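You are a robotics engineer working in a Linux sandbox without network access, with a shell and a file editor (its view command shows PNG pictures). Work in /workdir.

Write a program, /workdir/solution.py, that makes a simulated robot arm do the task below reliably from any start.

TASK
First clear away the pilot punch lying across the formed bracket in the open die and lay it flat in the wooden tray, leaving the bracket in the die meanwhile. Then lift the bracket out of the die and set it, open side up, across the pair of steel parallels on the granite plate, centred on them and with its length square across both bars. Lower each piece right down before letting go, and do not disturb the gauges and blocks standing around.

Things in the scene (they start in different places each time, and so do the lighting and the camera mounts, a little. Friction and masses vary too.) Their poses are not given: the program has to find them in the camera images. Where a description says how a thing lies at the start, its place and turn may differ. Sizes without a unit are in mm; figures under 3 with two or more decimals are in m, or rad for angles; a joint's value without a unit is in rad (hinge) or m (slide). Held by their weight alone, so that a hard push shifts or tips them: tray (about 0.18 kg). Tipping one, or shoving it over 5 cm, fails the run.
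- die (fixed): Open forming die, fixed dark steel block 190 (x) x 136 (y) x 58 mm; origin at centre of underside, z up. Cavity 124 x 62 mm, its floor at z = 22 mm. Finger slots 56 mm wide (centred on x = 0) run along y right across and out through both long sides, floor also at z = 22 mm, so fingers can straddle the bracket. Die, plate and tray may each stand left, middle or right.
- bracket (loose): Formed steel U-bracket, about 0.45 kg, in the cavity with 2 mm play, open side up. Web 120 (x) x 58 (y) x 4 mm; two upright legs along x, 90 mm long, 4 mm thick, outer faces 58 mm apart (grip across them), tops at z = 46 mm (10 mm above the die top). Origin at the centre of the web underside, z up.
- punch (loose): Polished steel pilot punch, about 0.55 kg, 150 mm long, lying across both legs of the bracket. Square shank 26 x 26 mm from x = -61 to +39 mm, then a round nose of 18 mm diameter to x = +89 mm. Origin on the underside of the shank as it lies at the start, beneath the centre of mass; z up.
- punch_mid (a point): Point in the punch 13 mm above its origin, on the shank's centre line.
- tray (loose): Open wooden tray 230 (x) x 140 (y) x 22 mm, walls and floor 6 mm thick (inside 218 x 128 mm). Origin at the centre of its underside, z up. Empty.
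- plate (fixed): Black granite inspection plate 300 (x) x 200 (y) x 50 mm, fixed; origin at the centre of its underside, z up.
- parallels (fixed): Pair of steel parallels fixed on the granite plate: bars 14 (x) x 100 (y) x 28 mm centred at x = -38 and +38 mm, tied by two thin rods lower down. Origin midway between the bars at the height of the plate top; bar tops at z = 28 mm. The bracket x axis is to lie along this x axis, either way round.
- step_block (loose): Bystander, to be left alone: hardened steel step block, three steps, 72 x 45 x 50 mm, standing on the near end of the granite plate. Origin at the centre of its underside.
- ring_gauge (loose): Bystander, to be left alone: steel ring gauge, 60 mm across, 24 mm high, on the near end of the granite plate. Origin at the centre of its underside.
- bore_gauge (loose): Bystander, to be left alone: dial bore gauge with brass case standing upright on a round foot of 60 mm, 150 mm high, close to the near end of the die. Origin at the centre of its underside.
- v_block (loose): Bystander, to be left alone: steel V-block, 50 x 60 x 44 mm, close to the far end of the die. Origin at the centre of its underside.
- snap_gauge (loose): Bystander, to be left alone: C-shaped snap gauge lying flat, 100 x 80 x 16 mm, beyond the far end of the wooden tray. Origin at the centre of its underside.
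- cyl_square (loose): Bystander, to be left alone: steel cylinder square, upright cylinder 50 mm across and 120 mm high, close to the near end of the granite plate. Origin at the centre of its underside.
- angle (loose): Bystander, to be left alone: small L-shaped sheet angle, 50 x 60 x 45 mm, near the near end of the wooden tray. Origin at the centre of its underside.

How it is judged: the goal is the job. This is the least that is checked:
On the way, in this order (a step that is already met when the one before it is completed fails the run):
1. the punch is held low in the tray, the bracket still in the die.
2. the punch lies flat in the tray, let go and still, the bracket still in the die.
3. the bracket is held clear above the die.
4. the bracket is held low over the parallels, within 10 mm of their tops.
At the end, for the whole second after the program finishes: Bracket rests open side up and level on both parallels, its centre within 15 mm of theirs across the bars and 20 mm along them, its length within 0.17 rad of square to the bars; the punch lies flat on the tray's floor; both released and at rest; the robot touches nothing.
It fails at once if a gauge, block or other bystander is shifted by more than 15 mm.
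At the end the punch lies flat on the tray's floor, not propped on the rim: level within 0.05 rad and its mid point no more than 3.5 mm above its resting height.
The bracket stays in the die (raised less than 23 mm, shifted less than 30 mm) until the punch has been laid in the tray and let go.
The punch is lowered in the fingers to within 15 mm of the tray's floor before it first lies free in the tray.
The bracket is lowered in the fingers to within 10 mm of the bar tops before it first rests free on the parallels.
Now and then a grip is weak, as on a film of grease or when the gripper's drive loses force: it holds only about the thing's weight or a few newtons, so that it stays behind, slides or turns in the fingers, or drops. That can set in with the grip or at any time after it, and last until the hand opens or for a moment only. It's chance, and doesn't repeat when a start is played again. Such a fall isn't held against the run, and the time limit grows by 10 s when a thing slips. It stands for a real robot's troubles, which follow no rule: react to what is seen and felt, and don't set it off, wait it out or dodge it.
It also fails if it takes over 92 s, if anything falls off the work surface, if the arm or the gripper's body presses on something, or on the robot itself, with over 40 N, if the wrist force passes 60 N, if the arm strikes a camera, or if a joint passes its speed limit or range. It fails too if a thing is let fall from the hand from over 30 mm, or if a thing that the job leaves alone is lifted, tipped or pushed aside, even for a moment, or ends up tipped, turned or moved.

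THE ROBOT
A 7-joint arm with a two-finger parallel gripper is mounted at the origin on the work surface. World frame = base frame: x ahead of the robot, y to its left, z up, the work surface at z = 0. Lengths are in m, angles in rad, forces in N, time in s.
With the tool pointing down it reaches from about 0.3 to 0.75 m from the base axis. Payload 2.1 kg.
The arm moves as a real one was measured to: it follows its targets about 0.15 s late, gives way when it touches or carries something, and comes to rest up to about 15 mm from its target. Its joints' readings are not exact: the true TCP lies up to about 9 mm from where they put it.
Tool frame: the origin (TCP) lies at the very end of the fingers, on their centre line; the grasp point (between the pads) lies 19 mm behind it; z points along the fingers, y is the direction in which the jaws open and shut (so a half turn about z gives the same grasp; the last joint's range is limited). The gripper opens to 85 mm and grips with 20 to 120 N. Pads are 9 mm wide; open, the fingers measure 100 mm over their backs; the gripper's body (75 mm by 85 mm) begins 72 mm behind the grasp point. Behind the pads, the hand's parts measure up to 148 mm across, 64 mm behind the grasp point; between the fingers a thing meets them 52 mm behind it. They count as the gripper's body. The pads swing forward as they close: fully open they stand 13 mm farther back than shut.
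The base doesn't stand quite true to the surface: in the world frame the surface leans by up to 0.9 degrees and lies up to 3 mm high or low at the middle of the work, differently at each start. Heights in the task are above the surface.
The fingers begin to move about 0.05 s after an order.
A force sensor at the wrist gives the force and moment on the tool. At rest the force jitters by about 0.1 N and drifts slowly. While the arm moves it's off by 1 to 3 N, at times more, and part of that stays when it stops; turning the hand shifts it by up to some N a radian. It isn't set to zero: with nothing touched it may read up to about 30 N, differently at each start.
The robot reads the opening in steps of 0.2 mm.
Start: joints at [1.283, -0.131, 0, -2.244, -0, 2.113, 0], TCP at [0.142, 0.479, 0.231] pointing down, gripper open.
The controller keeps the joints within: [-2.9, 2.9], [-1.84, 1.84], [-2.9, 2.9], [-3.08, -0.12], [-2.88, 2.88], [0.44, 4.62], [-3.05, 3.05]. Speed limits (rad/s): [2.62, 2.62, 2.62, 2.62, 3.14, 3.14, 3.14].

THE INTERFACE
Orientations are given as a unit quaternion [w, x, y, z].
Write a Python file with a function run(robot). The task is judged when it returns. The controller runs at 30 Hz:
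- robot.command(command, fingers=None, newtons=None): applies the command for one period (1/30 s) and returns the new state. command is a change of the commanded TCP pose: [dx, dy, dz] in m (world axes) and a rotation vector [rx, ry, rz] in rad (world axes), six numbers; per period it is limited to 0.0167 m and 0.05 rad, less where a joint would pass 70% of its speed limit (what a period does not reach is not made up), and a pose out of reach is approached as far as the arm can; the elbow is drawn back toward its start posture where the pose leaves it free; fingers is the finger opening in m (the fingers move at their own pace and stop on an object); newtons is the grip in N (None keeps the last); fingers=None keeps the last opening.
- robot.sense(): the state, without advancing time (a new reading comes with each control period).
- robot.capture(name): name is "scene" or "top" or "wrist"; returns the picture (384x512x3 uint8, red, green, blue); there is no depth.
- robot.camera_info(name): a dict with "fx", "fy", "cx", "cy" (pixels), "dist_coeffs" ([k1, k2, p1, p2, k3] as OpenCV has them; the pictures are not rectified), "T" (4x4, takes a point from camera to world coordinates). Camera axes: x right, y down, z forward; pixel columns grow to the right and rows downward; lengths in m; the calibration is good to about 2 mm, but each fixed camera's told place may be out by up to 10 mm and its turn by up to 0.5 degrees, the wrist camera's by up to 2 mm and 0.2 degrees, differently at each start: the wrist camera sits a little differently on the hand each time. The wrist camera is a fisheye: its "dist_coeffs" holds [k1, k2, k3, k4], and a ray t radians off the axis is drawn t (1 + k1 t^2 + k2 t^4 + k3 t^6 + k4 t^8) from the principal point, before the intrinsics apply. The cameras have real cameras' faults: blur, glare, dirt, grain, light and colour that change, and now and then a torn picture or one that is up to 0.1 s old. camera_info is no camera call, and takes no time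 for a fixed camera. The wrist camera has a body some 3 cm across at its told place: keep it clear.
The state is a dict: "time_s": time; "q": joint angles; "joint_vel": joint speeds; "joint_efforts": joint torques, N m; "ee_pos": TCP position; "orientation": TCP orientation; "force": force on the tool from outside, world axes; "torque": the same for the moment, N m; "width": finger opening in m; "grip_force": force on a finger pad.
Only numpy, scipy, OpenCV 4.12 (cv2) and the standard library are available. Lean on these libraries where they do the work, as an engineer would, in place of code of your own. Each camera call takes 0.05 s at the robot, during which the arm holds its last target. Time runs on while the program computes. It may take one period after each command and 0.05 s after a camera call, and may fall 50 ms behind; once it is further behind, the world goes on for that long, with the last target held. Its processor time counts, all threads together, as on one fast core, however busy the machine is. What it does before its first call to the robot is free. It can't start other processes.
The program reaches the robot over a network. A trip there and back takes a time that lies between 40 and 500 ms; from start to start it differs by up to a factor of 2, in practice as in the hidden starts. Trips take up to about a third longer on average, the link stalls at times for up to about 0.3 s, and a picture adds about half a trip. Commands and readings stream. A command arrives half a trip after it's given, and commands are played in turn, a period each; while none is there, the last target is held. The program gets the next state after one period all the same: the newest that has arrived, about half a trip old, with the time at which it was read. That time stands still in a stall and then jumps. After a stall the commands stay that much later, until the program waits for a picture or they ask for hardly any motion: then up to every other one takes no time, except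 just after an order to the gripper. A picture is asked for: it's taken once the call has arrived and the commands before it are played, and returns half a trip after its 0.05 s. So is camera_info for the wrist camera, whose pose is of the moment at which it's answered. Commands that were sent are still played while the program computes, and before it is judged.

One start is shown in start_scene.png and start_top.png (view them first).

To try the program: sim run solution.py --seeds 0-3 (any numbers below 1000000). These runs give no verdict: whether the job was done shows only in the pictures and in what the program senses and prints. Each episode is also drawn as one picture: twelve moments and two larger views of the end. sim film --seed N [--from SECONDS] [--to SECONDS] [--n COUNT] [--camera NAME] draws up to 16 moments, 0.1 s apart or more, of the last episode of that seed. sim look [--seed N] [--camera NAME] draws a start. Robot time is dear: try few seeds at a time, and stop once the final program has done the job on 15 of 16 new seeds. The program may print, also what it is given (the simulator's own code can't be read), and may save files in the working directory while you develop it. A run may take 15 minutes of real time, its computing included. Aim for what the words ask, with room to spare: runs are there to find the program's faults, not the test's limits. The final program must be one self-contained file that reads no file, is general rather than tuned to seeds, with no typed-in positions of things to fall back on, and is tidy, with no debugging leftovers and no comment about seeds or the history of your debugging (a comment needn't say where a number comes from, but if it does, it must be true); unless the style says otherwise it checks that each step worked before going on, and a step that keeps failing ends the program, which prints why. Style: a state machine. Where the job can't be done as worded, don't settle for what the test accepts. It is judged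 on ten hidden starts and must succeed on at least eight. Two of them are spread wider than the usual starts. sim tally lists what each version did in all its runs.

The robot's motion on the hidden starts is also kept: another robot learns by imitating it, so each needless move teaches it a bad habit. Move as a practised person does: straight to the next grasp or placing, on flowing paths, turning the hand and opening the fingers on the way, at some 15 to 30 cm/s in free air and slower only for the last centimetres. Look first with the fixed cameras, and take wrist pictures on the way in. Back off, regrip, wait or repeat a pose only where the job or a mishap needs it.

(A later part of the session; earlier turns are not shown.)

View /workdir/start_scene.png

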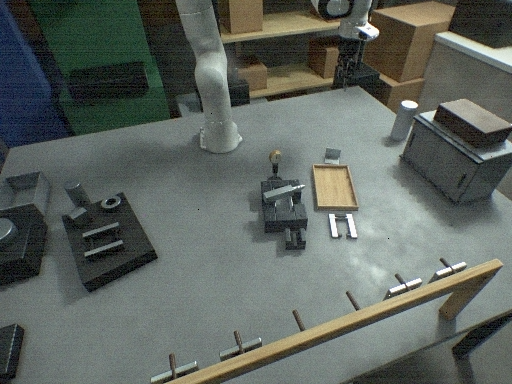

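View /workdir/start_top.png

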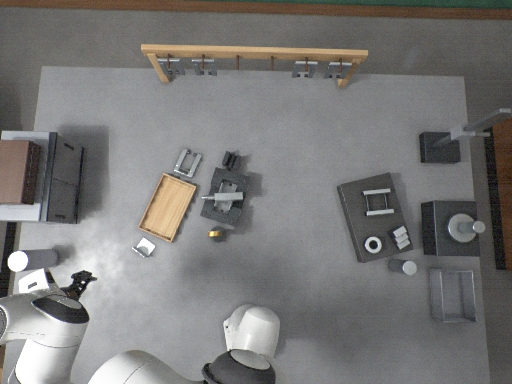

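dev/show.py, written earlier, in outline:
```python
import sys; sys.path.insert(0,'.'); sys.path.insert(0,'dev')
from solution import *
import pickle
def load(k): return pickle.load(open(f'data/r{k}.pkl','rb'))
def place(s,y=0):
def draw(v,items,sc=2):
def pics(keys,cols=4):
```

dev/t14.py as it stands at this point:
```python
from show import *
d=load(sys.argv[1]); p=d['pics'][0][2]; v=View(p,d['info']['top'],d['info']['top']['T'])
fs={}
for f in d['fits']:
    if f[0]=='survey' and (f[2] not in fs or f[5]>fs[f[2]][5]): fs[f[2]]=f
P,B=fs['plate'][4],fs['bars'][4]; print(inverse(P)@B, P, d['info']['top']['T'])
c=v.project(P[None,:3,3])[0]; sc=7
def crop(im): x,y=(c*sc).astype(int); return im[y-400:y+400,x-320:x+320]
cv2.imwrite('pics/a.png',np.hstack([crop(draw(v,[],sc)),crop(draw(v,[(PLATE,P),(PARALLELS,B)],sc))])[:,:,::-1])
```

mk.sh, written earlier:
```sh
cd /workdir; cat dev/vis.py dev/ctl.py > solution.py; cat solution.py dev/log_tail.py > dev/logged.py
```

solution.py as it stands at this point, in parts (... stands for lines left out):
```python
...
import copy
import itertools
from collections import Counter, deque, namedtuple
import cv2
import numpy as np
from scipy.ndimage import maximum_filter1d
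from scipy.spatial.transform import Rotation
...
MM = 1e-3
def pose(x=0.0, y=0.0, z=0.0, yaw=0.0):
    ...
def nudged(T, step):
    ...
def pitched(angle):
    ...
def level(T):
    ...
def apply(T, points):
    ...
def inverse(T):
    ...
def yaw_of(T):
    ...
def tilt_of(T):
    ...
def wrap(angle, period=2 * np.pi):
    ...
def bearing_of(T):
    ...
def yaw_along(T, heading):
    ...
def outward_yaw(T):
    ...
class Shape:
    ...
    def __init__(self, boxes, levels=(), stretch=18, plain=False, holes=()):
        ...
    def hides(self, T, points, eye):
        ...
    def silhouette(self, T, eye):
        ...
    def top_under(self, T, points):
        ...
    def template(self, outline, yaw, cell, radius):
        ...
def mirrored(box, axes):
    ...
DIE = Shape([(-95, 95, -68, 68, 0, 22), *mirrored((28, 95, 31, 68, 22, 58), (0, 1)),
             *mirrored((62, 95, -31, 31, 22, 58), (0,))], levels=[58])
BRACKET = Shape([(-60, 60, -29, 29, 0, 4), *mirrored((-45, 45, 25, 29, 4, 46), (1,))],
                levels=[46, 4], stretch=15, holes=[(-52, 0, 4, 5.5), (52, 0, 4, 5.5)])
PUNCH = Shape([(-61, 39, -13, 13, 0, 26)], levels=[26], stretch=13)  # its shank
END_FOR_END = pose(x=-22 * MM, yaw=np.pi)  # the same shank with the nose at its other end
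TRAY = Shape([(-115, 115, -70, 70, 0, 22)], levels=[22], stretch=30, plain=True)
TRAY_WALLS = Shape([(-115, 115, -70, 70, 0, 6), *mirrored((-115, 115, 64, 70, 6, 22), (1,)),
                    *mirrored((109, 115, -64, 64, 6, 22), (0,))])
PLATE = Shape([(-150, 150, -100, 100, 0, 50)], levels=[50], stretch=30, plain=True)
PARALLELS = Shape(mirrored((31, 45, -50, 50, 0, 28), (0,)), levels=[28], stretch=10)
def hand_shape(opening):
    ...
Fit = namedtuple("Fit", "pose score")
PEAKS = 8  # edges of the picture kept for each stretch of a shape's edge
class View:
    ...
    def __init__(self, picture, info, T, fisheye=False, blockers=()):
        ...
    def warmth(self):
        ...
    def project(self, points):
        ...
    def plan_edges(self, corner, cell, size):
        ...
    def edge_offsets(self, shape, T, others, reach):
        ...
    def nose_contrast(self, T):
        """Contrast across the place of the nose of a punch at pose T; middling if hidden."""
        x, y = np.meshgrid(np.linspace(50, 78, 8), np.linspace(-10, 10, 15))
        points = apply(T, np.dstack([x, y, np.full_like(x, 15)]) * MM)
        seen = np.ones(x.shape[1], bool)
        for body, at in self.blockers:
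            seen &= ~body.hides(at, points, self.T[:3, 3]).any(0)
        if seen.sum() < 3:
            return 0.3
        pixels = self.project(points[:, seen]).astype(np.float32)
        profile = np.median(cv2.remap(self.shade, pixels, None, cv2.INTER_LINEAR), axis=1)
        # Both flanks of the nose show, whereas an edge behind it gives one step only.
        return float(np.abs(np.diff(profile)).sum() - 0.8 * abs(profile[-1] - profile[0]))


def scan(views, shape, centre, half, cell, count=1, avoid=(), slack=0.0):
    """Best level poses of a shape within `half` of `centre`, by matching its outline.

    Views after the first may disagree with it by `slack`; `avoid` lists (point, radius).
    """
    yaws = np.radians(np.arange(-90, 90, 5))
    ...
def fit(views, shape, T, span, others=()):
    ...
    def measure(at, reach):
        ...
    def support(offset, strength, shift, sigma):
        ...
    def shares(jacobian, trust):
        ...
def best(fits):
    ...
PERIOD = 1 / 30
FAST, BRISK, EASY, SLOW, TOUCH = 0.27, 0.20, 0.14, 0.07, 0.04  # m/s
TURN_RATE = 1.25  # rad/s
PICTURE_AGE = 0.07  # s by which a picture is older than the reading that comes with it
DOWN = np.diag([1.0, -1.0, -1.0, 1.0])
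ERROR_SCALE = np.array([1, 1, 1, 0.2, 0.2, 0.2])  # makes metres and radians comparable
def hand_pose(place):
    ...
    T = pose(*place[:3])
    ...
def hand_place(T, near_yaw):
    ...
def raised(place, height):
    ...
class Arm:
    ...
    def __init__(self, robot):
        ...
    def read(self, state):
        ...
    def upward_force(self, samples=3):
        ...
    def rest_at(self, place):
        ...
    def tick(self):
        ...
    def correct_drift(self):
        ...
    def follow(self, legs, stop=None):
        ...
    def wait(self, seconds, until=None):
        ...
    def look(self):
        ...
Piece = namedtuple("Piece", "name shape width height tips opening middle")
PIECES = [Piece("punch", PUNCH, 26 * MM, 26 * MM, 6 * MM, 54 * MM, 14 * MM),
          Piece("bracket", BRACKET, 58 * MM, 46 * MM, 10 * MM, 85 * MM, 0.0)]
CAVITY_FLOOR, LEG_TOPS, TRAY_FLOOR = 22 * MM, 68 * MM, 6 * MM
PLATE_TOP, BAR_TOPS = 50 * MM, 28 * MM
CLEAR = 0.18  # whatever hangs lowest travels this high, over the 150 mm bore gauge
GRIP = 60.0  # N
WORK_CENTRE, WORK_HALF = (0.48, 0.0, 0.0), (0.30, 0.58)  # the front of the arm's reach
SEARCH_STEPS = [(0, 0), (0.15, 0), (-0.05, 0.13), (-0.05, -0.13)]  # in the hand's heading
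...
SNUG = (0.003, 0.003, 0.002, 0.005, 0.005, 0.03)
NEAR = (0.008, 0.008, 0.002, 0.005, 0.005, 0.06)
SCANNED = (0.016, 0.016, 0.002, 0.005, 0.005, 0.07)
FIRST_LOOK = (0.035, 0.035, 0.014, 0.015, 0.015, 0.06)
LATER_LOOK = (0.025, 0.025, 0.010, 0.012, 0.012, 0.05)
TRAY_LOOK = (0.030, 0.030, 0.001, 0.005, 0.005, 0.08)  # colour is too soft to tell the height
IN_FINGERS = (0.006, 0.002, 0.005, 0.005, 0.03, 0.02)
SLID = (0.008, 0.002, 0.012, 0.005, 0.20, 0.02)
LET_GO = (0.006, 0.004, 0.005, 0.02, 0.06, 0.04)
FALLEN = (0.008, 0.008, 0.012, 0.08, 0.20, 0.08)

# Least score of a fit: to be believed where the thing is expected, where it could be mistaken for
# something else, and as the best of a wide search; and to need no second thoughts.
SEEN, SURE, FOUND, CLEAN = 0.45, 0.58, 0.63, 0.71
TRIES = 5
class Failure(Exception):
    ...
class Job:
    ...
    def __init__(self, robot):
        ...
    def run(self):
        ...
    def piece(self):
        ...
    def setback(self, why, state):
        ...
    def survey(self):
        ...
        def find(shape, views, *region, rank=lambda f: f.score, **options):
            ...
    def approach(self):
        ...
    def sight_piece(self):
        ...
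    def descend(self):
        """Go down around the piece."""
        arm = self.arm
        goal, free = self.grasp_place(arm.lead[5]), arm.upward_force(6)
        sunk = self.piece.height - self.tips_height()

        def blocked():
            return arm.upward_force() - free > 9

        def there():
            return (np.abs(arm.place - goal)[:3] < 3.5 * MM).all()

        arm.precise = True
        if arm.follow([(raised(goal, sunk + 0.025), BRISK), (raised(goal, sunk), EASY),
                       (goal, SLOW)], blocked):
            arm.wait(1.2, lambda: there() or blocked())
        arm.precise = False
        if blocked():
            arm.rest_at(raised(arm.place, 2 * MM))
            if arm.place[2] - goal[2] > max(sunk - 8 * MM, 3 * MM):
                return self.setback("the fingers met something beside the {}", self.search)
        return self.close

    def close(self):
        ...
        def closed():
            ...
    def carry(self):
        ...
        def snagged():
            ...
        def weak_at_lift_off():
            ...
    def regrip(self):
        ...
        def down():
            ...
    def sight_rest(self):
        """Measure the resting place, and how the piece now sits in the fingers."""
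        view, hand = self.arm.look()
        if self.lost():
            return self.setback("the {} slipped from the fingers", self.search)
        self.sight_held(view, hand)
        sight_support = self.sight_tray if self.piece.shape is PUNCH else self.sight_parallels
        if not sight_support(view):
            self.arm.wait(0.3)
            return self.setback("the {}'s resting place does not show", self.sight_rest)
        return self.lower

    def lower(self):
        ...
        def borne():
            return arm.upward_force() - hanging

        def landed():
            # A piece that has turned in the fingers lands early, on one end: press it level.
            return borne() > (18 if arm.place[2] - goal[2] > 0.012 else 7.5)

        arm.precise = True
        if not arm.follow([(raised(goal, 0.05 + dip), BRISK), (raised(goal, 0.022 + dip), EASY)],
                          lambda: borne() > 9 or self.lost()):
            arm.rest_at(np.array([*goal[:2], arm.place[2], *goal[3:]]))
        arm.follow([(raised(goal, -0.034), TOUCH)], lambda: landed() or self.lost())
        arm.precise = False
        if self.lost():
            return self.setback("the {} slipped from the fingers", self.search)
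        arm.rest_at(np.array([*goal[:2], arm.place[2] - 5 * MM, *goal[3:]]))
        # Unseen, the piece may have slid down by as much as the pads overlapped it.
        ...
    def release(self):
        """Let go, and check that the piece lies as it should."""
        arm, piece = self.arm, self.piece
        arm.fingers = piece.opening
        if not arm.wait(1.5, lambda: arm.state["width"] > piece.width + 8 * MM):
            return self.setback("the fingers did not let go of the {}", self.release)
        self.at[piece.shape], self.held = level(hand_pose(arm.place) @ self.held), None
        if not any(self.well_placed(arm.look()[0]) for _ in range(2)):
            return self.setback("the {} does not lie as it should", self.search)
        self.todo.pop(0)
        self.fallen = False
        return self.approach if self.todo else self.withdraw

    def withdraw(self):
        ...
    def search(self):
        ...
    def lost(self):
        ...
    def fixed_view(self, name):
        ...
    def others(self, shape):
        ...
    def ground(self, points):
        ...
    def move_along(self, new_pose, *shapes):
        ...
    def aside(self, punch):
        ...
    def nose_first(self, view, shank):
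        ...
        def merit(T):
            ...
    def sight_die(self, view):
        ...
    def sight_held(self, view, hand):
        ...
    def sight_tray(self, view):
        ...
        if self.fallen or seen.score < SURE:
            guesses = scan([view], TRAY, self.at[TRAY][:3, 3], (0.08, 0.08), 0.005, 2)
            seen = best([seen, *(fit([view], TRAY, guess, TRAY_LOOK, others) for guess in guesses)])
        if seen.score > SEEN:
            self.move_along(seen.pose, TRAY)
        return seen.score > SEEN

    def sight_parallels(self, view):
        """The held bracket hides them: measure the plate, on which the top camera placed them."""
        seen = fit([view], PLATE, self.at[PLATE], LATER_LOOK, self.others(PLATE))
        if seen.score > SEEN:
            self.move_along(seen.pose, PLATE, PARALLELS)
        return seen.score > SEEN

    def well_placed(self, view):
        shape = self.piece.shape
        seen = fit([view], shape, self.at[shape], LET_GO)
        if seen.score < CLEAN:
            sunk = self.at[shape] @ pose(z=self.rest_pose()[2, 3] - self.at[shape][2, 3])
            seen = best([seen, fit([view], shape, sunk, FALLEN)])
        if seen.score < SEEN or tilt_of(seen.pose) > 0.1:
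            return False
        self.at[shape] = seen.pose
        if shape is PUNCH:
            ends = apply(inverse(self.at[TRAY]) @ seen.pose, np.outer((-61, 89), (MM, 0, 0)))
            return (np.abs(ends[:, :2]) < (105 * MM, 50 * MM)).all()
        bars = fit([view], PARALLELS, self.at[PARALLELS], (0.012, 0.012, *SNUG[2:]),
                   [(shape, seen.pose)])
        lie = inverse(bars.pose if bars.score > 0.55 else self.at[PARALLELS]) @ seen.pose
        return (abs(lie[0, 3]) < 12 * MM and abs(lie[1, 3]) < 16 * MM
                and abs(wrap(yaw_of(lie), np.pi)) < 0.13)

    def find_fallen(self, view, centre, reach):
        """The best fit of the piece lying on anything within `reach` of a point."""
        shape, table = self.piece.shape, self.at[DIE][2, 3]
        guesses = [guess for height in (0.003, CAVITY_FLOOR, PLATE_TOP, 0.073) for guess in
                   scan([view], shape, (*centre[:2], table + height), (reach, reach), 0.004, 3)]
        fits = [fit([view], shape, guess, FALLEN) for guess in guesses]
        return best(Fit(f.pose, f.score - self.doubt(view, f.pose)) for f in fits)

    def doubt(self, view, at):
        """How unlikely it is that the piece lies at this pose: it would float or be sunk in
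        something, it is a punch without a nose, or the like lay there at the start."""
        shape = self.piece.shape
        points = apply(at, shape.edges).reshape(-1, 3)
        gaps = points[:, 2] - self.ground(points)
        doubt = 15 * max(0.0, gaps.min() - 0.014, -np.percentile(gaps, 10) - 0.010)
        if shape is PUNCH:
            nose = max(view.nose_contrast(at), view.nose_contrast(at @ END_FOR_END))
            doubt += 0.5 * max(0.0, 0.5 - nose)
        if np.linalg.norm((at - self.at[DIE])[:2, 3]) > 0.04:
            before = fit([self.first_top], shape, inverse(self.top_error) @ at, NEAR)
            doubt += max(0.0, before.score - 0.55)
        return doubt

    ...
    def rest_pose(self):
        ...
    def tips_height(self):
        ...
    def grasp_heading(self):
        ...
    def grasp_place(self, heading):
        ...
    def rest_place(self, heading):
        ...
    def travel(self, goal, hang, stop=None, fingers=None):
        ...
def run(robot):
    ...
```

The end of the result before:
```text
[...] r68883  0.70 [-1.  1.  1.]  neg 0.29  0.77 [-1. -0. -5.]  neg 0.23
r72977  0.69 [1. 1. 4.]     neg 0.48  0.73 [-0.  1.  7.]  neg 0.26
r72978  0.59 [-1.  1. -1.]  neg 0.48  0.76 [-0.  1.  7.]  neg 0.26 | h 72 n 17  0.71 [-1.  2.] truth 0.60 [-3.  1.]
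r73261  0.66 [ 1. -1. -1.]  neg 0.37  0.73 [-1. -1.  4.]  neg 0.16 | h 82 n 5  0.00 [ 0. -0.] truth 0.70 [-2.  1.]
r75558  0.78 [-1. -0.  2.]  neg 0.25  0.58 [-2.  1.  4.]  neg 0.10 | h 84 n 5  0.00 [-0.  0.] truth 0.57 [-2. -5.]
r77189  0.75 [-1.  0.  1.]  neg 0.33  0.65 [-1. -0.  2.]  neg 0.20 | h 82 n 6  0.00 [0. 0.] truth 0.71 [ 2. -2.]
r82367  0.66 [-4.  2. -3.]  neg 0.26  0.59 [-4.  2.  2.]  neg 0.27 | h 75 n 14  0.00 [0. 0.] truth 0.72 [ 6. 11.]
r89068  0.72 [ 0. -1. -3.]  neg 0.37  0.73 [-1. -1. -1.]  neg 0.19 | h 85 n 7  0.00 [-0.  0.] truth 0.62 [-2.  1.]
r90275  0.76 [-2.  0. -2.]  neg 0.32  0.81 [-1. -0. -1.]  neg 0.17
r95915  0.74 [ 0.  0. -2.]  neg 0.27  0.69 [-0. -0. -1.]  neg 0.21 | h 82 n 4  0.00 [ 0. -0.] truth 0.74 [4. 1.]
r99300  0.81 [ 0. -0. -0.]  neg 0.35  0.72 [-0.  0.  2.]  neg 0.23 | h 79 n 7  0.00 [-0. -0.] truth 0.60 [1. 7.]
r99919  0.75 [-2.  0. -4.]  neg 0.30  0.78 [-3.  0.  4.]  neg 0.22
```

```bash
cd /workdir && cat > dev/t18.py <<'E'
from show import *
d=load('72978'); F=d['fits']; R=[x for x in F if x[0]=='release' and x[2]=='bars'][-1]; br=[x for x in F if x[2]=='bracket' and x[1]==R[1]][0][4]
pc=d['pics'][R[1]]; v=View(pc[2],d['info']['wrist'],R[6],True,[(hand_shape(.058),R[6]@inverse(d['mount']))])
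print((inverse(br)@R[6])[:3,3])
for h in (0,10,20,30,40,50,75): print(h,[len(v.edge_offsets(PARALLELS,br@pose(x=x*MM,y=y*MM,z=-.028-h*MM),[(BRACKET,br)],3)[2]) for x in (-6,0,6) for y in (0,6,12)])
pics(['72977'],cols=4)
E
python3 dev/t18.py
```

View /workdir/pics/a.png

```text
[-0.084  0.002  0.182]
0 [18, 21, 20, 18, 18, 17, 16, 17, 15]
10 [17, 21, 22, 17, 18, 18, 15, 16, 16]
20 [16, 22, 22, 16, 19, 19, 14, 16, 17]
30 [15, 20, 21, 16, 18, 18, 14, 15, 16]
40 [21, 25, 28, 14, 16, 18, 13, 13, 16]
50 [19, 23, 25, 11, 14, 17, 11, 11, 15]
75 [25, 28, 30, 6, 9, 13, 5, 8, 12]
```

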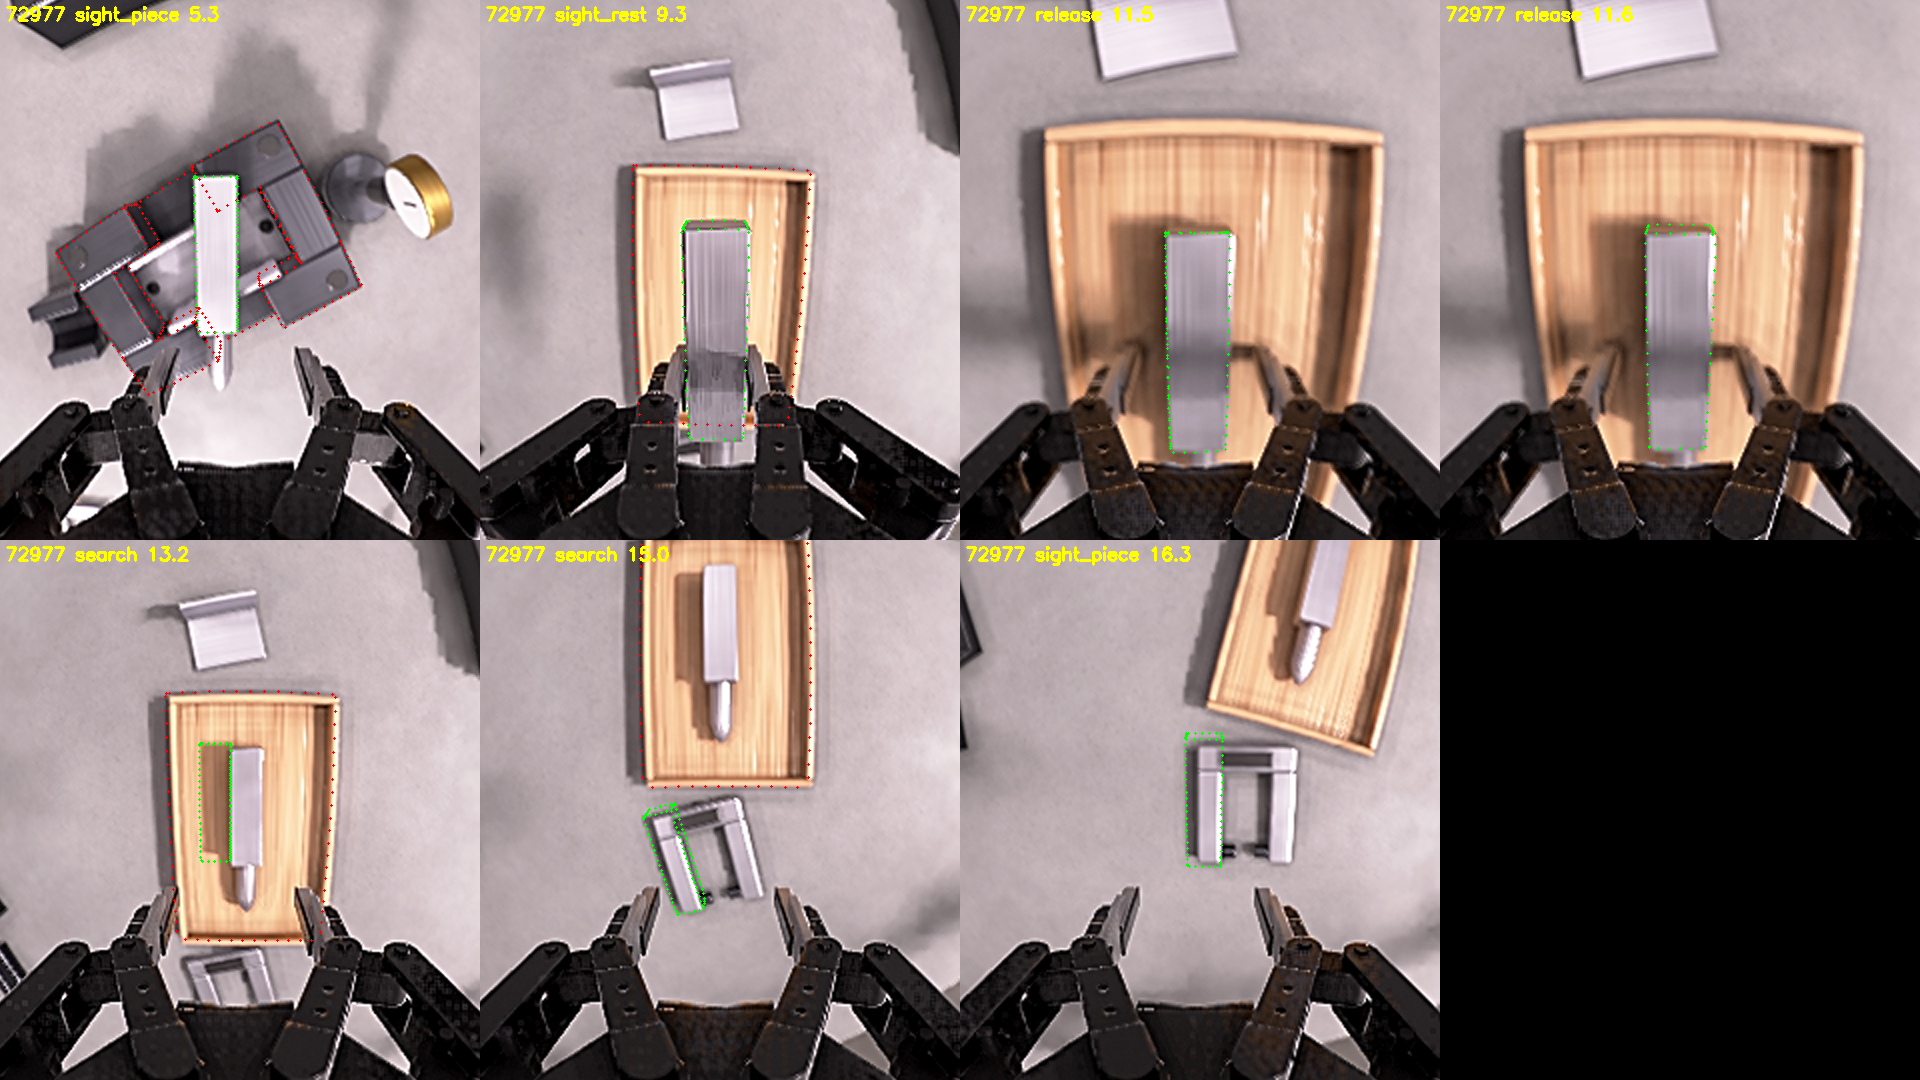

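```bash
cd /workdir && cat > dev/t19.py <<'E'
from show import *
import glob
def clutter(j,shape,at):
    lo,hi=shape.low.min(0),shape.high.max(0)
    x,y=np.meshgrid(np.linspace(lo[0],hi[0],20),np.linspace(lo[1]-.008,hi[1]+.008,14))
    p=apply(inverse(j.top_error)@at,np.dstack([x,y,0*x+.01])); px=j.first_top.project(p).astype(np.float32)
    s=cv2.remap(j.first_top.shade,px,None,cv2.INTER_LINEAR); g=np.abs(np.diff(s,axis=0)).mean()
    return np.ptp(np.percentile(s,[10,90])),g
for f in sorted(glob.glob('data/r*.pkl')):
    d=pickle.load(open(f,'rb')); F=d['fits']
    for w in [x for x in F if x[5]>1.5 and x[2]=='punch'][:4]:
        pc=d['pics'][w[1]]; v=View(pc[2],d['info']['wrist'],w[6],True,[(hand_shape(pc[4]['width']),w[6]@inverse(d['mount']))])
        j=Job.__new__(Job); j.todo=list(PIECES); j.fallen=True; j.at={SH[k]:T for k,T in pc[5].items()}
        j.first_top=View(d['pics'][0][2],d['info']['top'],d['info']['top']['T']); j.top_error=d.get('top_error',np.eye(4))
        if j.top_error is None: continue
        print(f[5:-4],pc[0],'%.1f'%pc[4]['time_s']); c=pc[4]['ee_pos']; tb=j.at[DIE][2,3]; rch=.19 if pc[0]=='search' else .05
        for nm,vv,hs in (('grey',v,(.003,.022,.05,.073)),('warm',v.warmth(),(.006,))):
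            fs=[fit([vv],PUNCH,g,FALLEN) for h in hs for g in scan([vv],PUNCH,(*c[:2],tb+h),(rch,rch),.004,3)]
            r=sorted([(x.score-j.doubt(vv,x.pose),x) for x in fs],key=lambda a:-a[0]); seen=[]
            for s,x in r:
                if s>.45 and all(np.linalg.norm(x.pose[:2,3]-q)>.012 for q in seen):
                    seen.append(x.pose[:2,3]); print('    %s %.2f raw %.2f'%(nm,s,x.score),x.pose[:3,3],'ground %.0f'%((j.ground(x.pose[None,:3,3])[0]-tb)*1e3),'clutter %.2f %.3f'%clutter(j,PUNCH,x.pose))
E
python3 dev/t19.py
```

```text
r07780 search 8.7
    grey 0.93 raw 0.93 [ 0.445 -0.109  0.   ] ground 0 clutter 0.12 0.005
    grey 0.65 raw 0.75 [0.484 0.01  0.048] ground 26 clutter 0.84 0.033
    grey 0.54 raw 0.61 [ 0.454 -0.082 -0.01 ] ground 0 clutter 0.50 0.032
    grey 0.46 raw 0.52 [ 0.439 -0.084  0.026] ground 0 clutter 0.33 0.029
r07780 sight_piece 9.7
    grey 0.93 raw 0.93 [ 0.445 -0.108 -0.002] ground 0 clutter 0.13 0.005
    grey 0.61 raw 0.61 [ 0.441 -0.082  0.014] ground 0 clutter 0.41 0.031
r14020 search 10.4
    grey 0.93 raw 0.95 [0.613 0.146 0.001] ground 6 clutter 0.20 0.015
    grey 0.56 raw 0.66 [0.697 0.078 0.034] ground 6 clutter 0.43 0.064
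    warm 0.84 raw 0.84 [0.61  0.145 0.013] ground 6 clutter 0.21 0.016
r42995 search 7.3
    grey 0.83 raw 0.83 [ 0.608 -0.091  0.006] ground 6 clutter 0.35 0.046
    grey 0.58 raw 0.76 [0.485 0.243 0.023] ground 26 clutter 0.70 0.071
    warm 0.57 raw 0.57 [ 0.607 -0.09   0.007] ground 6 clutter 0.36 0.045
r42995 sight_piece 9.0
    grey 0.86 raw 0.86 [ 0.604 -0.09   0.007] ground 6 clutter 0.36 0.045
    grey 0.46 raw 0.46 [ 0.61  -0.118  0.006] ground 0 clutter 0.25 0.043
    warm 0.79 raw 0.79 [ 0.601 -0.091  0.015] ground 6 clutter 0.36 0.046
r44582 search 8.8
    grey 0.56 raw 0.66 [ 0.478 -0.223  0.083] ground 26 clutter 0.75 0.066
    grey 0.53 raw 0.73 [ 0.454 -0.212  0.084] ground 26 clutter 0.59 0.058
    warm 0.72 raw 0.72 [0.433 0.063 0.007] ground 7 clutter 0.07 0.013
r44582 search 10.4
    grey 0.68 raw 0.68 [0.431 0.05  0.024] ground 6 clutter 0.07 0.011
    grey 0.56 raw 0.71 [ 0.488 -0.24   0.021] ground 26 clutter 0.70 0.058
    grey 0.55 raw 0.58 [ 0.538 -0.211  0.078] ground 58 clutter 0.64 0.048
    grey 0.54 raw 0.78 [ 0.503 -0.229  0.075] ground 26 clutter 0.90 0.062
    warm 0.67 raw 0.67 [0.439 0.057 0.012] ground 6 clutter 0.07 0.012
r44582 search 12.6
    grey 0.83 raw 0.93 [0.44  0.064 0.003] ground 6 clutter 0.08 0.014
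    grey 0.46 raw 0.57 [0.421 0.131 0.032] ground 0 clutter 0.32 0.042
    warm 0.74 raw 0.84 [0.437 0.065 0.012] ground 6 clutter 0.10 0.014
r44582 sight_piece 13.8
    grey 0.66 raw 0.68 [0.403 0.11  0.042] ground 7 clutter 0.43 0.066
    grey 0.46 raw 0.46 [0.454 0.115 0.029] ground 7 clutter 0.37 0.057
    warm 0.83 raw 0.83 [0.434 0.066 0.013] ground 7 clutter 0.11 0.015
r47804 search 7.3
    grey 0.94 raw 0.94 [ 0.53   0.252 -0.002] ground 0 clutter 0.03 0.003
    grey 0.50 raw 0.50 [0.465 0.055 0.027] ground 0 clutter 0.35 0.053
r56130 search 9.3
    grey 0.92 raw 0.95 [ 0.384 -0.306 -0.001] ground 5 clutter 0.04 0.008
    grey 0.49 raw 0.49 [ 0.368 -0.284  0.027] ground 5 clutter 0.13 0.020
    warm 0.75 raw 0.75 [ 0.377 -0.309  0.019] ground 5 clutter 0.04 0.008
r68883 search 8.7
    grey 0.87 raw 0.87 [ 0.365 -0.264  0.011] ground 5 clutter 0.02 0.004
    grey 0.48 raw 0.67 [ 0.414 -0.097  0.057] ground 58 clutter 0.40 0.015
    warm 0.89 raw 0.89 [ 0.369 -0.263  0.006] ground 5 clutter 0.02 0.004
r72977 search 13.2
    grey 0.59 raw 0.62 [ 0.455 -0.108  0.003] ground 22 clutter 0.55 0.061
    grey 0.49 raw 0.56 [ 0.466 -0.094  0.003] ground 6 clutter 0.31 0.049
    grey 0.48 raw 0.64 [ 0.513 -0.093 -0.003] ground 6 clutter 0.06 0.014
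    warm 0.86 raw 0.86 [ 0.527 -0.071  0.007] ground 6 clutter 0.05 0.011
r72977 search 15.0
    grey 0.64 raw 0.68 [ 0.688 -0.206 -0.007] ground 0 clutter 0.39 0.065
    grey 0.48 raw 0.48 [ 0.482 -0.098  0.013] ground 5 clutter 0.15 0.034
    warm 0.79 raw 0.79 [ 0.528 -0.071  0.01 ] ground 5 clutter 0.05 0.011
r72977 sight_piece 16.3
    grey 0.73 raw 0.74 [ 0.685 -0.21   0.008] ground 0 clutter 0.36 0.068
    grey 0.48 raw 0.64 [ 0.694 -0.183  0.009] ground 0 clutter 0.50 0.050
r90275 search 7.7
    grey 0.86 raw 0.86 [0.5   0.067 0.005] ground 7 clutter 0.24 0.011
    grey 0.53 raw 0.60 [0.501 0.019 0.009] ground 7 clutter 0.39 0.047
    warm 0.88 raw 0.88 [0.499 0.066 0.01 ] ground 7 clutter 0.25 0.011
```

```bash
cd /workdir && python3 - <<'E'
def edit(p, pairs):
    s=open(p).read()
    for a,b in pairs:
        assert s.count(a)==1,a
        s=s.replace(a,b)
    open(p,'w').write(s)
edit('dev/vis.py',[('''        return float(np.abs(np.diff(profile)).sum() - 0.8 * abs(profile[-1] - profile[0]))
''','''        return float(np.abs(np.diff(profile)).sum() - 0.8 * abs(profile[-1] - profile[0]))

    def clutter(self, T):
        """Mean step in shade across the ground that the shank of a punch at pose T takes up."""
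        x, y = np.meshgrid(np.linspace(-61, 39, 20), np.linspace(-21, 21, 14))
        pixels = self.project(apply(T, np.dstack([x, y, np.full_like(x, 10)]) * MM))
        shade = cv2.remap(self.shade, pixels.astype(np.float32), None, cv2.INTER_LINEAR)
        return float(np.abs(np.diff(shade, axis=0)).mean())
''')])
edit('dev/ctl.py',[
("LET_GO = (","BAR_ENDS = (0.008, 0.007, 0.005, 0.005, 0.005, 0.02)\nLET_GO = ("),
('''        arm.precise = True
        if not arm.follow([(raised(goal, 0.05 + dip), BRISK), (raised(goal, 0.022 + dip), EASY)],
                          lambda: borne() > 9 or self.lost()):
            arm.rest_at(np.array([*goal[:2], arm.place[2], *goal[3:]]))
''','''        def cut_short():
            return borne() > 9 or self.lost()

        arm.precise = True
        if not arm.follow([(raised(goal, 0.05 + dip), BRISK), (raised(goal, 0.022 + dip), EASY)],
                          cut_short):
            arm.rest_at(np.array([*goal[:2], arm.place[2], *goal[3:]]))
        elif self.piece.shape is BRACKET:
            # From close above, the ends of the bars show beside the bracket: centre it on them.
            arm.wait(0.4, lambda: arm.place[2] - arm.lead[2] < 0.022 or cut_short())
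            view, hand = arm.look()
            self.sight_bars(view, hand @ self.held)
            goal = self.rest_place(goal[5])
            arm.follow([(np.array([*goal[:2], *arm.lead[2:]]), SLOW)], cut_short)
'''),
('''        if not any(self.well_placed(arm.look()[0]) for _ in range(2)):
            return self.setback("the {} does not lie as it should", self.search)
''','''        if not self.well_placed(arm.look()[0]):
            # The picture is sharper from higher up, where the hand has to go in any case.
            arm.follow([(raised(arm.lead, 0.07), BRISK)])
            arm.wait(0.4)
            if not self.well_placed(arm.look()[0]):
                return self.setback("the {} does not lie as it should", self.search)
'''),
("self.sight_tray if self.piece.shape is PUNCH else self.sight_parallels","self.sight_tray if self.piece.shape is PUNCH else self.sight_plate"),
('''    def sight_parallels(self, view):
        """The held bracket hides them: measure the plate, on which the top camera placed them."""
''','''    def sight_plate(self, view):
        """Measure the plate, and with it the parallels, which the held bracket still hides."""
'''),
('''    def well_placed(self, view):
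        shape = self.piece.shape
        seen = fit([view], shape, self.at[shape], LET_GO)
        if seen.score < CLEAN:
            sunk = self.at[shape] @ pose(z=self.rest_pose()[2, 3] - self.at[shape][2, 3])
            seen = best([seen, fit([view], shape, sunk, FALLEN)])
        if seen.score < SEEN or tilt_of(seen.pose) > 0.1:
            return False
        self.at[shape] = seen.pose
        if shape is PUNCH:
            ends = apply(inverse(self.at[TRAY]) @ seen.pose, np.outer((-61, 89), (MM, 0, 0)))
            return (np.abs(ends[:, :2]) < (105 * MM, 50 * MM)).all()
        bars = fit([view], PARALLELS, self.at[PARALLELS], (0.012, 0.012, *SNUG[2:]),
                   [(shape, seen.pose)])
        lie = inverse(bars.pose if bars.score > 0.55 else self.at[PARALLELS]) @ seen.pose
''','''    def sight_bars(self, view, bracket):
        """Place the parallels by those of their ends that show beside the bracket."""
        seen = best(fit([view], PARALLELS, self.at[PARALLELS] @ pose(y=along), BAR_ENDS,
                        [(BRACKET, bracket)]) for along in (-0.009, 0.0, 0.009))
        if seen.score > SURE:
            self.at[PARALLELS][:2, 3] = seen.pose[:2, 3]

    def well_placed(self, view):
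        """The piece is seen well inside the tray, or across both bars, where it must lie level."""
        shape = self.piece.shape
        seen = fit([view], shape, self.at[shape], LET_GO)
        if seen.score < CLEAN:
            sunk = self.at[shape] @ pose(z=self.rest_pose()[2, 3] - self.at[shape][2, 3])
            again = view.warmth() if shape is PUNCH else view
            seen = best([seen, fit([again], shape, sunk, FALLEN)])
        if seen.score < SEEN:
            return False
        self.at[shape] = level(seen.pose)
        if shape is PUNCH:
            ends = apply(inverse(self.at[TRAY]) @ seen.pose, np.outer((-61, 89), (MM, 0, 0)))
            return (np.abs(ends[:, :2]) < (105 * MM, 50 * MM)).all()
        self.sight_bars(view, seen.pose)
        lie = inverse(self.at[PARALLELS]) @ seen.pose
'''),
('''        return best(Fit(f.pose, f.score - self.doubt(view, f.pose)) for f in fits)
''','''        # Steel can be just as bright as the tray's wood, but it is not orange.
        colour, floor = view.warmth(), self.at[TRAY][2, 3] + TRAY_FLOOR
        fits += [fit([colour], shape, guess, NEAR) for guess in
                 scan([colour], shape, (*centre[:2], floor), (reach, reach), 0.004, 2)]
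        return best(Fit(f.pose, f.score - self.doubt(view, f.pose)) for f in fits)
'''),
("it is a punch without a nose, or the like lay there at the start.","it is a punch without a nose, or something else lay there at the start."),
('''            before = fit([self.first_top], shape, inverse(self.top_error) @ at, NEAR)
            doubt += max(0.0, before.score - 0.55)
''','''            there = inverse(self.top_error) @ at
            doubt += max(0.0, fit([self.first_top], shape, there, NEAR).score - 0.55)
            if shape is PUNCH and at[2, 3] < self.at[DIE][2, 3] + 0.03:
                doubt += np.clip(6 * (self.first_top.clutter(there) - 0.03), 0.0, 0.2)
'''),
])
E
sh dev/mk.sh; awk 'length>100' solution.py
cat > dev/t20.py <<'E'
from show import *
import glob,time
def mk(d,w):
    pc=d['pics'][w[1]]; v=View(pc[2],d['info']['wrist'],w[6],True,[(hand_shape(pc[4]['width']),w[6]@inverse(d['mount']))])
    j=Job.__new__(Job); j.todo=list(PIECES); j.fallen=True; j.at={SH[k]:T.copy() for k,T in pc[5].items()}
    j.first_top=View(d['pics'][0][2],d['info']['top'],d['info']['top']['T']); j.top_error=d.get('top_error',np.eye(4)); return j,v,pc
for f in sorted(glob.glob('data/r*.pkl')):
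    d=pickle.load(open(f,'rb')); F=d['fits']; line=f[5:-4]
    for w in [x for x in F if x[0]=='release' and x[2]=='punch'][:1]:
        j,v,pc=mk(d,w); line+=' ok=%d'%j.well_placed(v)
    for w in [x for x in F if x[0]=='release' and x[2]=='bars'][-1:]:
        j,v,pc=mk(d,w); j.todo.pop(0); line+=' ok=%d'%j.well_placed(v); br=j.at[BRACKET]; out=[]
        for dx,dy in ((0,0),(5,13),(-5,13),(5,-13),(-5,-13),(0,7),(0,-7)):
            j.at[PARALLELS]=w[4]@pose(dx*MM,dy*MM); j.sight_bars(v,br); out.append('%3d,%3d'%tuple(((inverse(w[4])@j.at[PARALLELS])[:2,3]*1e3).round()))
        line+=' '+' |'.join(out)
    for w in [x for x in F if x[5]>1.5 and x[2]=='punch'][:4]:
        j,v,pc=mk(d,w); t=time.process_time(); s=j.find_fallen(v,pc[4]['ee_pos'],.19 if pc[0]=='search' else .05)
        line+='\n      %s %.2f %s yaw %.2f (table %.3f) %.1fs'%(pc[0],s.score,s.pose[:3,3],yaw_of(j.nose_first(v,s.pose)),j.at[DIE][2,3],time.process_time()-t)
    print(line)
E
python3 dev/t20.py
```

```text
r01029 ok=1 ok=1   0,  0 |  0,  0 |  0,  0 |  0,  0 |  0,  0 |  0,  0 |  0,  0
r07780 ok=1
      search 0.93 [ 0.445 -0.109  0.   ] yaw 0.09 (table 0.004) 0.6s
      sight_piece 0.93 [ 0.445 -0.108 -0.002] yaw 0.09 (table 0.004) 0.3s
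r09757 ok=1 ok=1   0,  0 |  0,  0 | -1,  0 |  0,  0 |  0,  0 |  0,  0 |  0,  0
r14020 ok=1
      search 0.93 [0.613 0.146 0.001] yaw 3.03 (table 0.005) 0.7s
r20826
r24499 ok=1 ok=1  -1,  0 | -1,  0 | -1,  0 | -1,  0 | -1,  0 | -1,  0 | -1,  0
r31059 ok=1 ok=1  -1,  0 | -1,  0 | -1,  0 | -1,  0 | -1,  0 | -1,  0 | -1,  0
r42995 ok=1 ok=1  -1,  0 | -1,  0 | -1,  0 | -1,  0 | -1,  0 | -1,  0 | -1,  0
      search 0.73 [ 0.608 -0.091  0.006] yaw 0.29 (table -0.000) 0.9s
      sight_piece 0.77 [ 0.604 -0.09   0.007] yaw 0.29 (table -0.000) 0.3s
r44582 ok=1 ok=1   0,  0 |  0,  0 |  0,  0 |  0,  0 |  0,  0 |  0,  0 |  0,  0
      search 0.64 [0.433 0.06  0.008] yaw -0.11 (table 0.002) 0.7s
      search 0.68 [0.431 0.05  0.024] yaw -0.04 (table 0.002) 0.8s
      search 0.83 [0.44  0.064 0.003] yaw -0.11 (table 0.002) 0.8s
      sight_piece 0.82 [0.435 0.066 0.009] yaw -0.10 (table 0.002) 0.4s
r45173 ok=1 ok=1   0,  0 |  0,  0 |  0,  0 |  0,  0 |  0,  0 |  0,  0 |  0,  0
r46197 ok=1 ok=1   0,  0 |  0,  0 | -1,  0 |  0,  0 | -1,  0 | -1,  0 | -1,  0
r47804 ok=1
      search 0.94 [ 0.53   0.252 -0.002] yaw -0.00 (table -0.000) 0.8s
r56130 ok=1
      search 0.92 [ 0.384 -0.306 -0.001] yaw 0.11 (table 0.002) 0.7s
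r57721 ok=1 ok=1  -1,  0 |  0,  0 | -1,  0 |  0,  0 | -1,  0 | -1,  0 | -1,  0
r63888 ok=1 ok=1  -1,  2 | -1,  2 | -1,  2 | -1,  2 | -1,  2 | -1,  2 | -1,  2
r68883 ok=1
      search 0.87 [ 0.365 -0.264  0.011] yaw -0.13 (table 0.003) 0.6s
r72977 ok=1
      search 0.80 [ 0.527 -0.07   0.004] yaw -0.50 (table -0.003) 0.7s
      search 0.78 [ 0.526 -0.072  0.003] yaw -0.50 (table -0.003) 0.6s
      sight_piece 0.53 [ 0.685 -0.21   0.008] yaw 2.89 (table -0.003) 0.3s
r72978 ok=1 ok=1  -1, -1 | -1, -1 | -1, -1 | -1, -1 | -1, -1 | -1, -1 | -1, -1
r73261 ok=1 ok=1  -1,  0 | -1,  0 | -1,  0 | -1,  0 | -1,  0 |  0,  0 |  0,  0
r75558 ok=1 ok=1  -2,  4 |  5, 13 | -5, 13 |  5,-13 | -2,  4 |  0,  7 |  0, -7
r77189 ok=1 ok=1   0,  0 |  0,  0 |  0,  0 |  0,  0 |  0,  0 |  0,  0 |  0,  0
r82367 ok=1 ok=1   0,  0 |  0,  0 |  0,  0 |  0,  0 |  0,  0 |  0,  0 |  0,  0
r89068 ok=1 ok=1  -2,  3 | -2,  3 | -2,  3 | -2,  3 | -2,  3 | -2,  3 | -2,  3
r90275 ok=1
      search 0.89 [0.499 0.065 0.009] yaw -0.28 (table 0.002) 0.6s
r95915 ok=1 ok=1  -1,  0 |  0,  0 | -1,  0 |  0,  0 | -1,  0 |  0,  0 |  0,  0
r99300 ok=1 ok=1  -2, -2 | -2, -2 | -2, -2 | -1, -2 | -2, -2 | -2, -2 | -2, -2
r99919 ok=1
```

```bash
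cd /workdir && python3 - <<'E'
p='dev/ctl.py'; s=open(p).read()
a='''        if seen.score > SURE:
            self.at[PARALLELS][:2, 3]'''
assert s.count(a)==1
open(p,'w').write(s.replace(a,a.replace('SURE','SEEN')))
E
sh dev/mk.sh; python3 dev/t20.py | grep 75558; sim run dev/logged.py --seeds 302,304,306 | grep -v "drawn\|survey\|close\|descend\|sight_piece"
```

```text
r75558 ok=1 ok=1  -2,  4 |  0,  1 | -1,  1 |  1, -1 | -2,  4 | -1,  1 |  0,  1
seed 302: ran (26.7 s, 0.57 s of it while the program computed)
  peaks (forces smoothed over 0.04 s; joint_speed as a share of its limit): {'wrist_N': 11.66, 'joint_speed': 0.33}
  printed:
     11.1 sight_rest punch 0.81[3 1 3 t0.03] tray 0.87[14 20 0 t0.00]
     11.2 lower err [  2.  -0.   4.  -7. -10.   5.]
     12.6 release punch 0.57[-2 0 -2 t0.01] punch 0.67[-1 1 7 t0.08]
     22.1 sight_rest bracket 0.84[0 -0 1 t0.03] plate 0.87[6 -13 1 t0.01]
     22.5 lower bars 0.12[3 -0 0 t0.00] bars 0.33[-0 2 -1 t0.00] bars 0.35[8 -6 1 t0.00] err [ 3. -1.  5. -4. -6. -1.]
     24.0 release bracket 0.85[2 0 4 t0.02] bars 0.09[3 -5 -1 t0.00] bars 0.44[7 5 5 t0.00] bars 0.44[9 -3 5 t0.00]
    Done: the punch is in the tray and the bracket on the parallels.
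    key 82367
    END off [ -3.9 -16.5  27.9] yaw -0.010 0.85 0.83
seed 304: ran (23.95 s, 0.56 s of it while the program computed)
  peaks (forces smoothed over 0.04 s; joint_speed as a share of its limit): {'wrist_N': 10.96, 'joint_speed': 0.56}
  printed:
      9.0 sight_rest punch 0.84[-1 -1 -3 t0.04] tray 0.78[3 -3 -1 t0.00]
      9.3 lower err [ 1. -0. -1. -3. -9. -1.]
     11.0 release punch 0.72[1 1 4 t0.02]
     19.8 sight_rest bracket 0.86[-1 -1 1 t0.03] plate 0.81[8 8 1 t0.01]
     19.9 lower bars 0.83[3 9 5 t0.00] bars 0.83[-2 2 5 t0.00] bars 0.83[-7 -5 5 t0.00] err [  3.   1.   8.  -6. -11.   0.]
     21.3 release bracket 0.82[0 2 3 t0.02] bars 0.74[5 8 6 t0.00] bars 0.76[-0 1 6 t0.00] bars 0.55[3 3 1 t0.00]
    Done: the punch is in the tray and the bracket on the parallels.
    key 72977
    END off [ 3.4  3.3 28.7] yaw 0.000 0.85 0.87
seed 306: ran (21.42 s, 0.55 s of it while the program computed)
  peaks (forces smoothed over 0.04 s; joint_speed as a share of its limit): {'wrist_N': 14.53, 'joint_speed': 0.48}
  printed:
      7.7 sight_rest punch 0.90[-2 -1 -1 t0.02] tray 0.72[8 2 0 t0.00]
      8.0 lower err [ 1.  1.  3.  1. -5. -1.]
      9.4 release punch 0.55[0 1 -1 t0.01] punch 0.45[-2 -1 4 t0.02]
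     16.2 sight_rest bracket 0.74[-1 0 -0 t0.04] plate 0.69[-0 -7 -8 t0.00]
     16.5 lower bars 0.79[0 4 3 t0.00] bars 0.80[1 -5 4 t0.00] bars 0.21[1 4 0 t0.00] err [ 1. -1.  5.  6. -6.  0.]
     18.3 release bracket 0.74[-1 -3 4 t0.02] bars 0.72[-2 9 5 t0.00] bars 0.72[-1 -0 5 t0.00] bars 0.71[-1 -9 5 t0.00]
    Done: the punch is in the tray and the bracket on the parallels.
    key 31059
    END off [ 2.4 -1.7 28.2] yaw 0.014 0.85 0.81
3 run
```

```bash
cd /workdir && python3 dev/t14.py 82367 >/dev/null && cp pics/a.png pics/b.png; cat > dev/t21.py <<'E'
from show import *
d=load(sys.argv[1]); ims=[]
for n,pc in enumerate(d['pics']):
    if n<6: continue
    fs=[f for f in d['fits'] if f[1]==n]; T=fs[0][6] if fs else np.eye(4); v=View(pc[2],d['info']['wrist'],T,True)
    it=[(PARALLELS,pc[5]['bars']),(PLATE,pc[5]['plate'])] if fs else []
    ims.append(draw(v,it,3)[150:900,480:1060]); print(pc[0],pc[4]['ee_pos'],pc[5]['bars'][:3,3])
cv2.imwrite('pics/a.png',np.hstack(ims[-4:])[:,:,::-1])
E
python3 dev/t21.py 82367
```

View /workdir/pics/a.png

View /workdir/pics/b.png

```text
sight_rest [ 0.693 -0.113  0.156] [ 0.692 -0.12   0.047]
lower [ 0.694 -0.133  0.112] [ 0.697 -0.133  0.049]
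release [ 0.699 -0.134  0.088] [ 0.697 -0.133  0.049]
end [ 0.694 -0.135  0.188] [ 0.697 -0.133  0.049]
```

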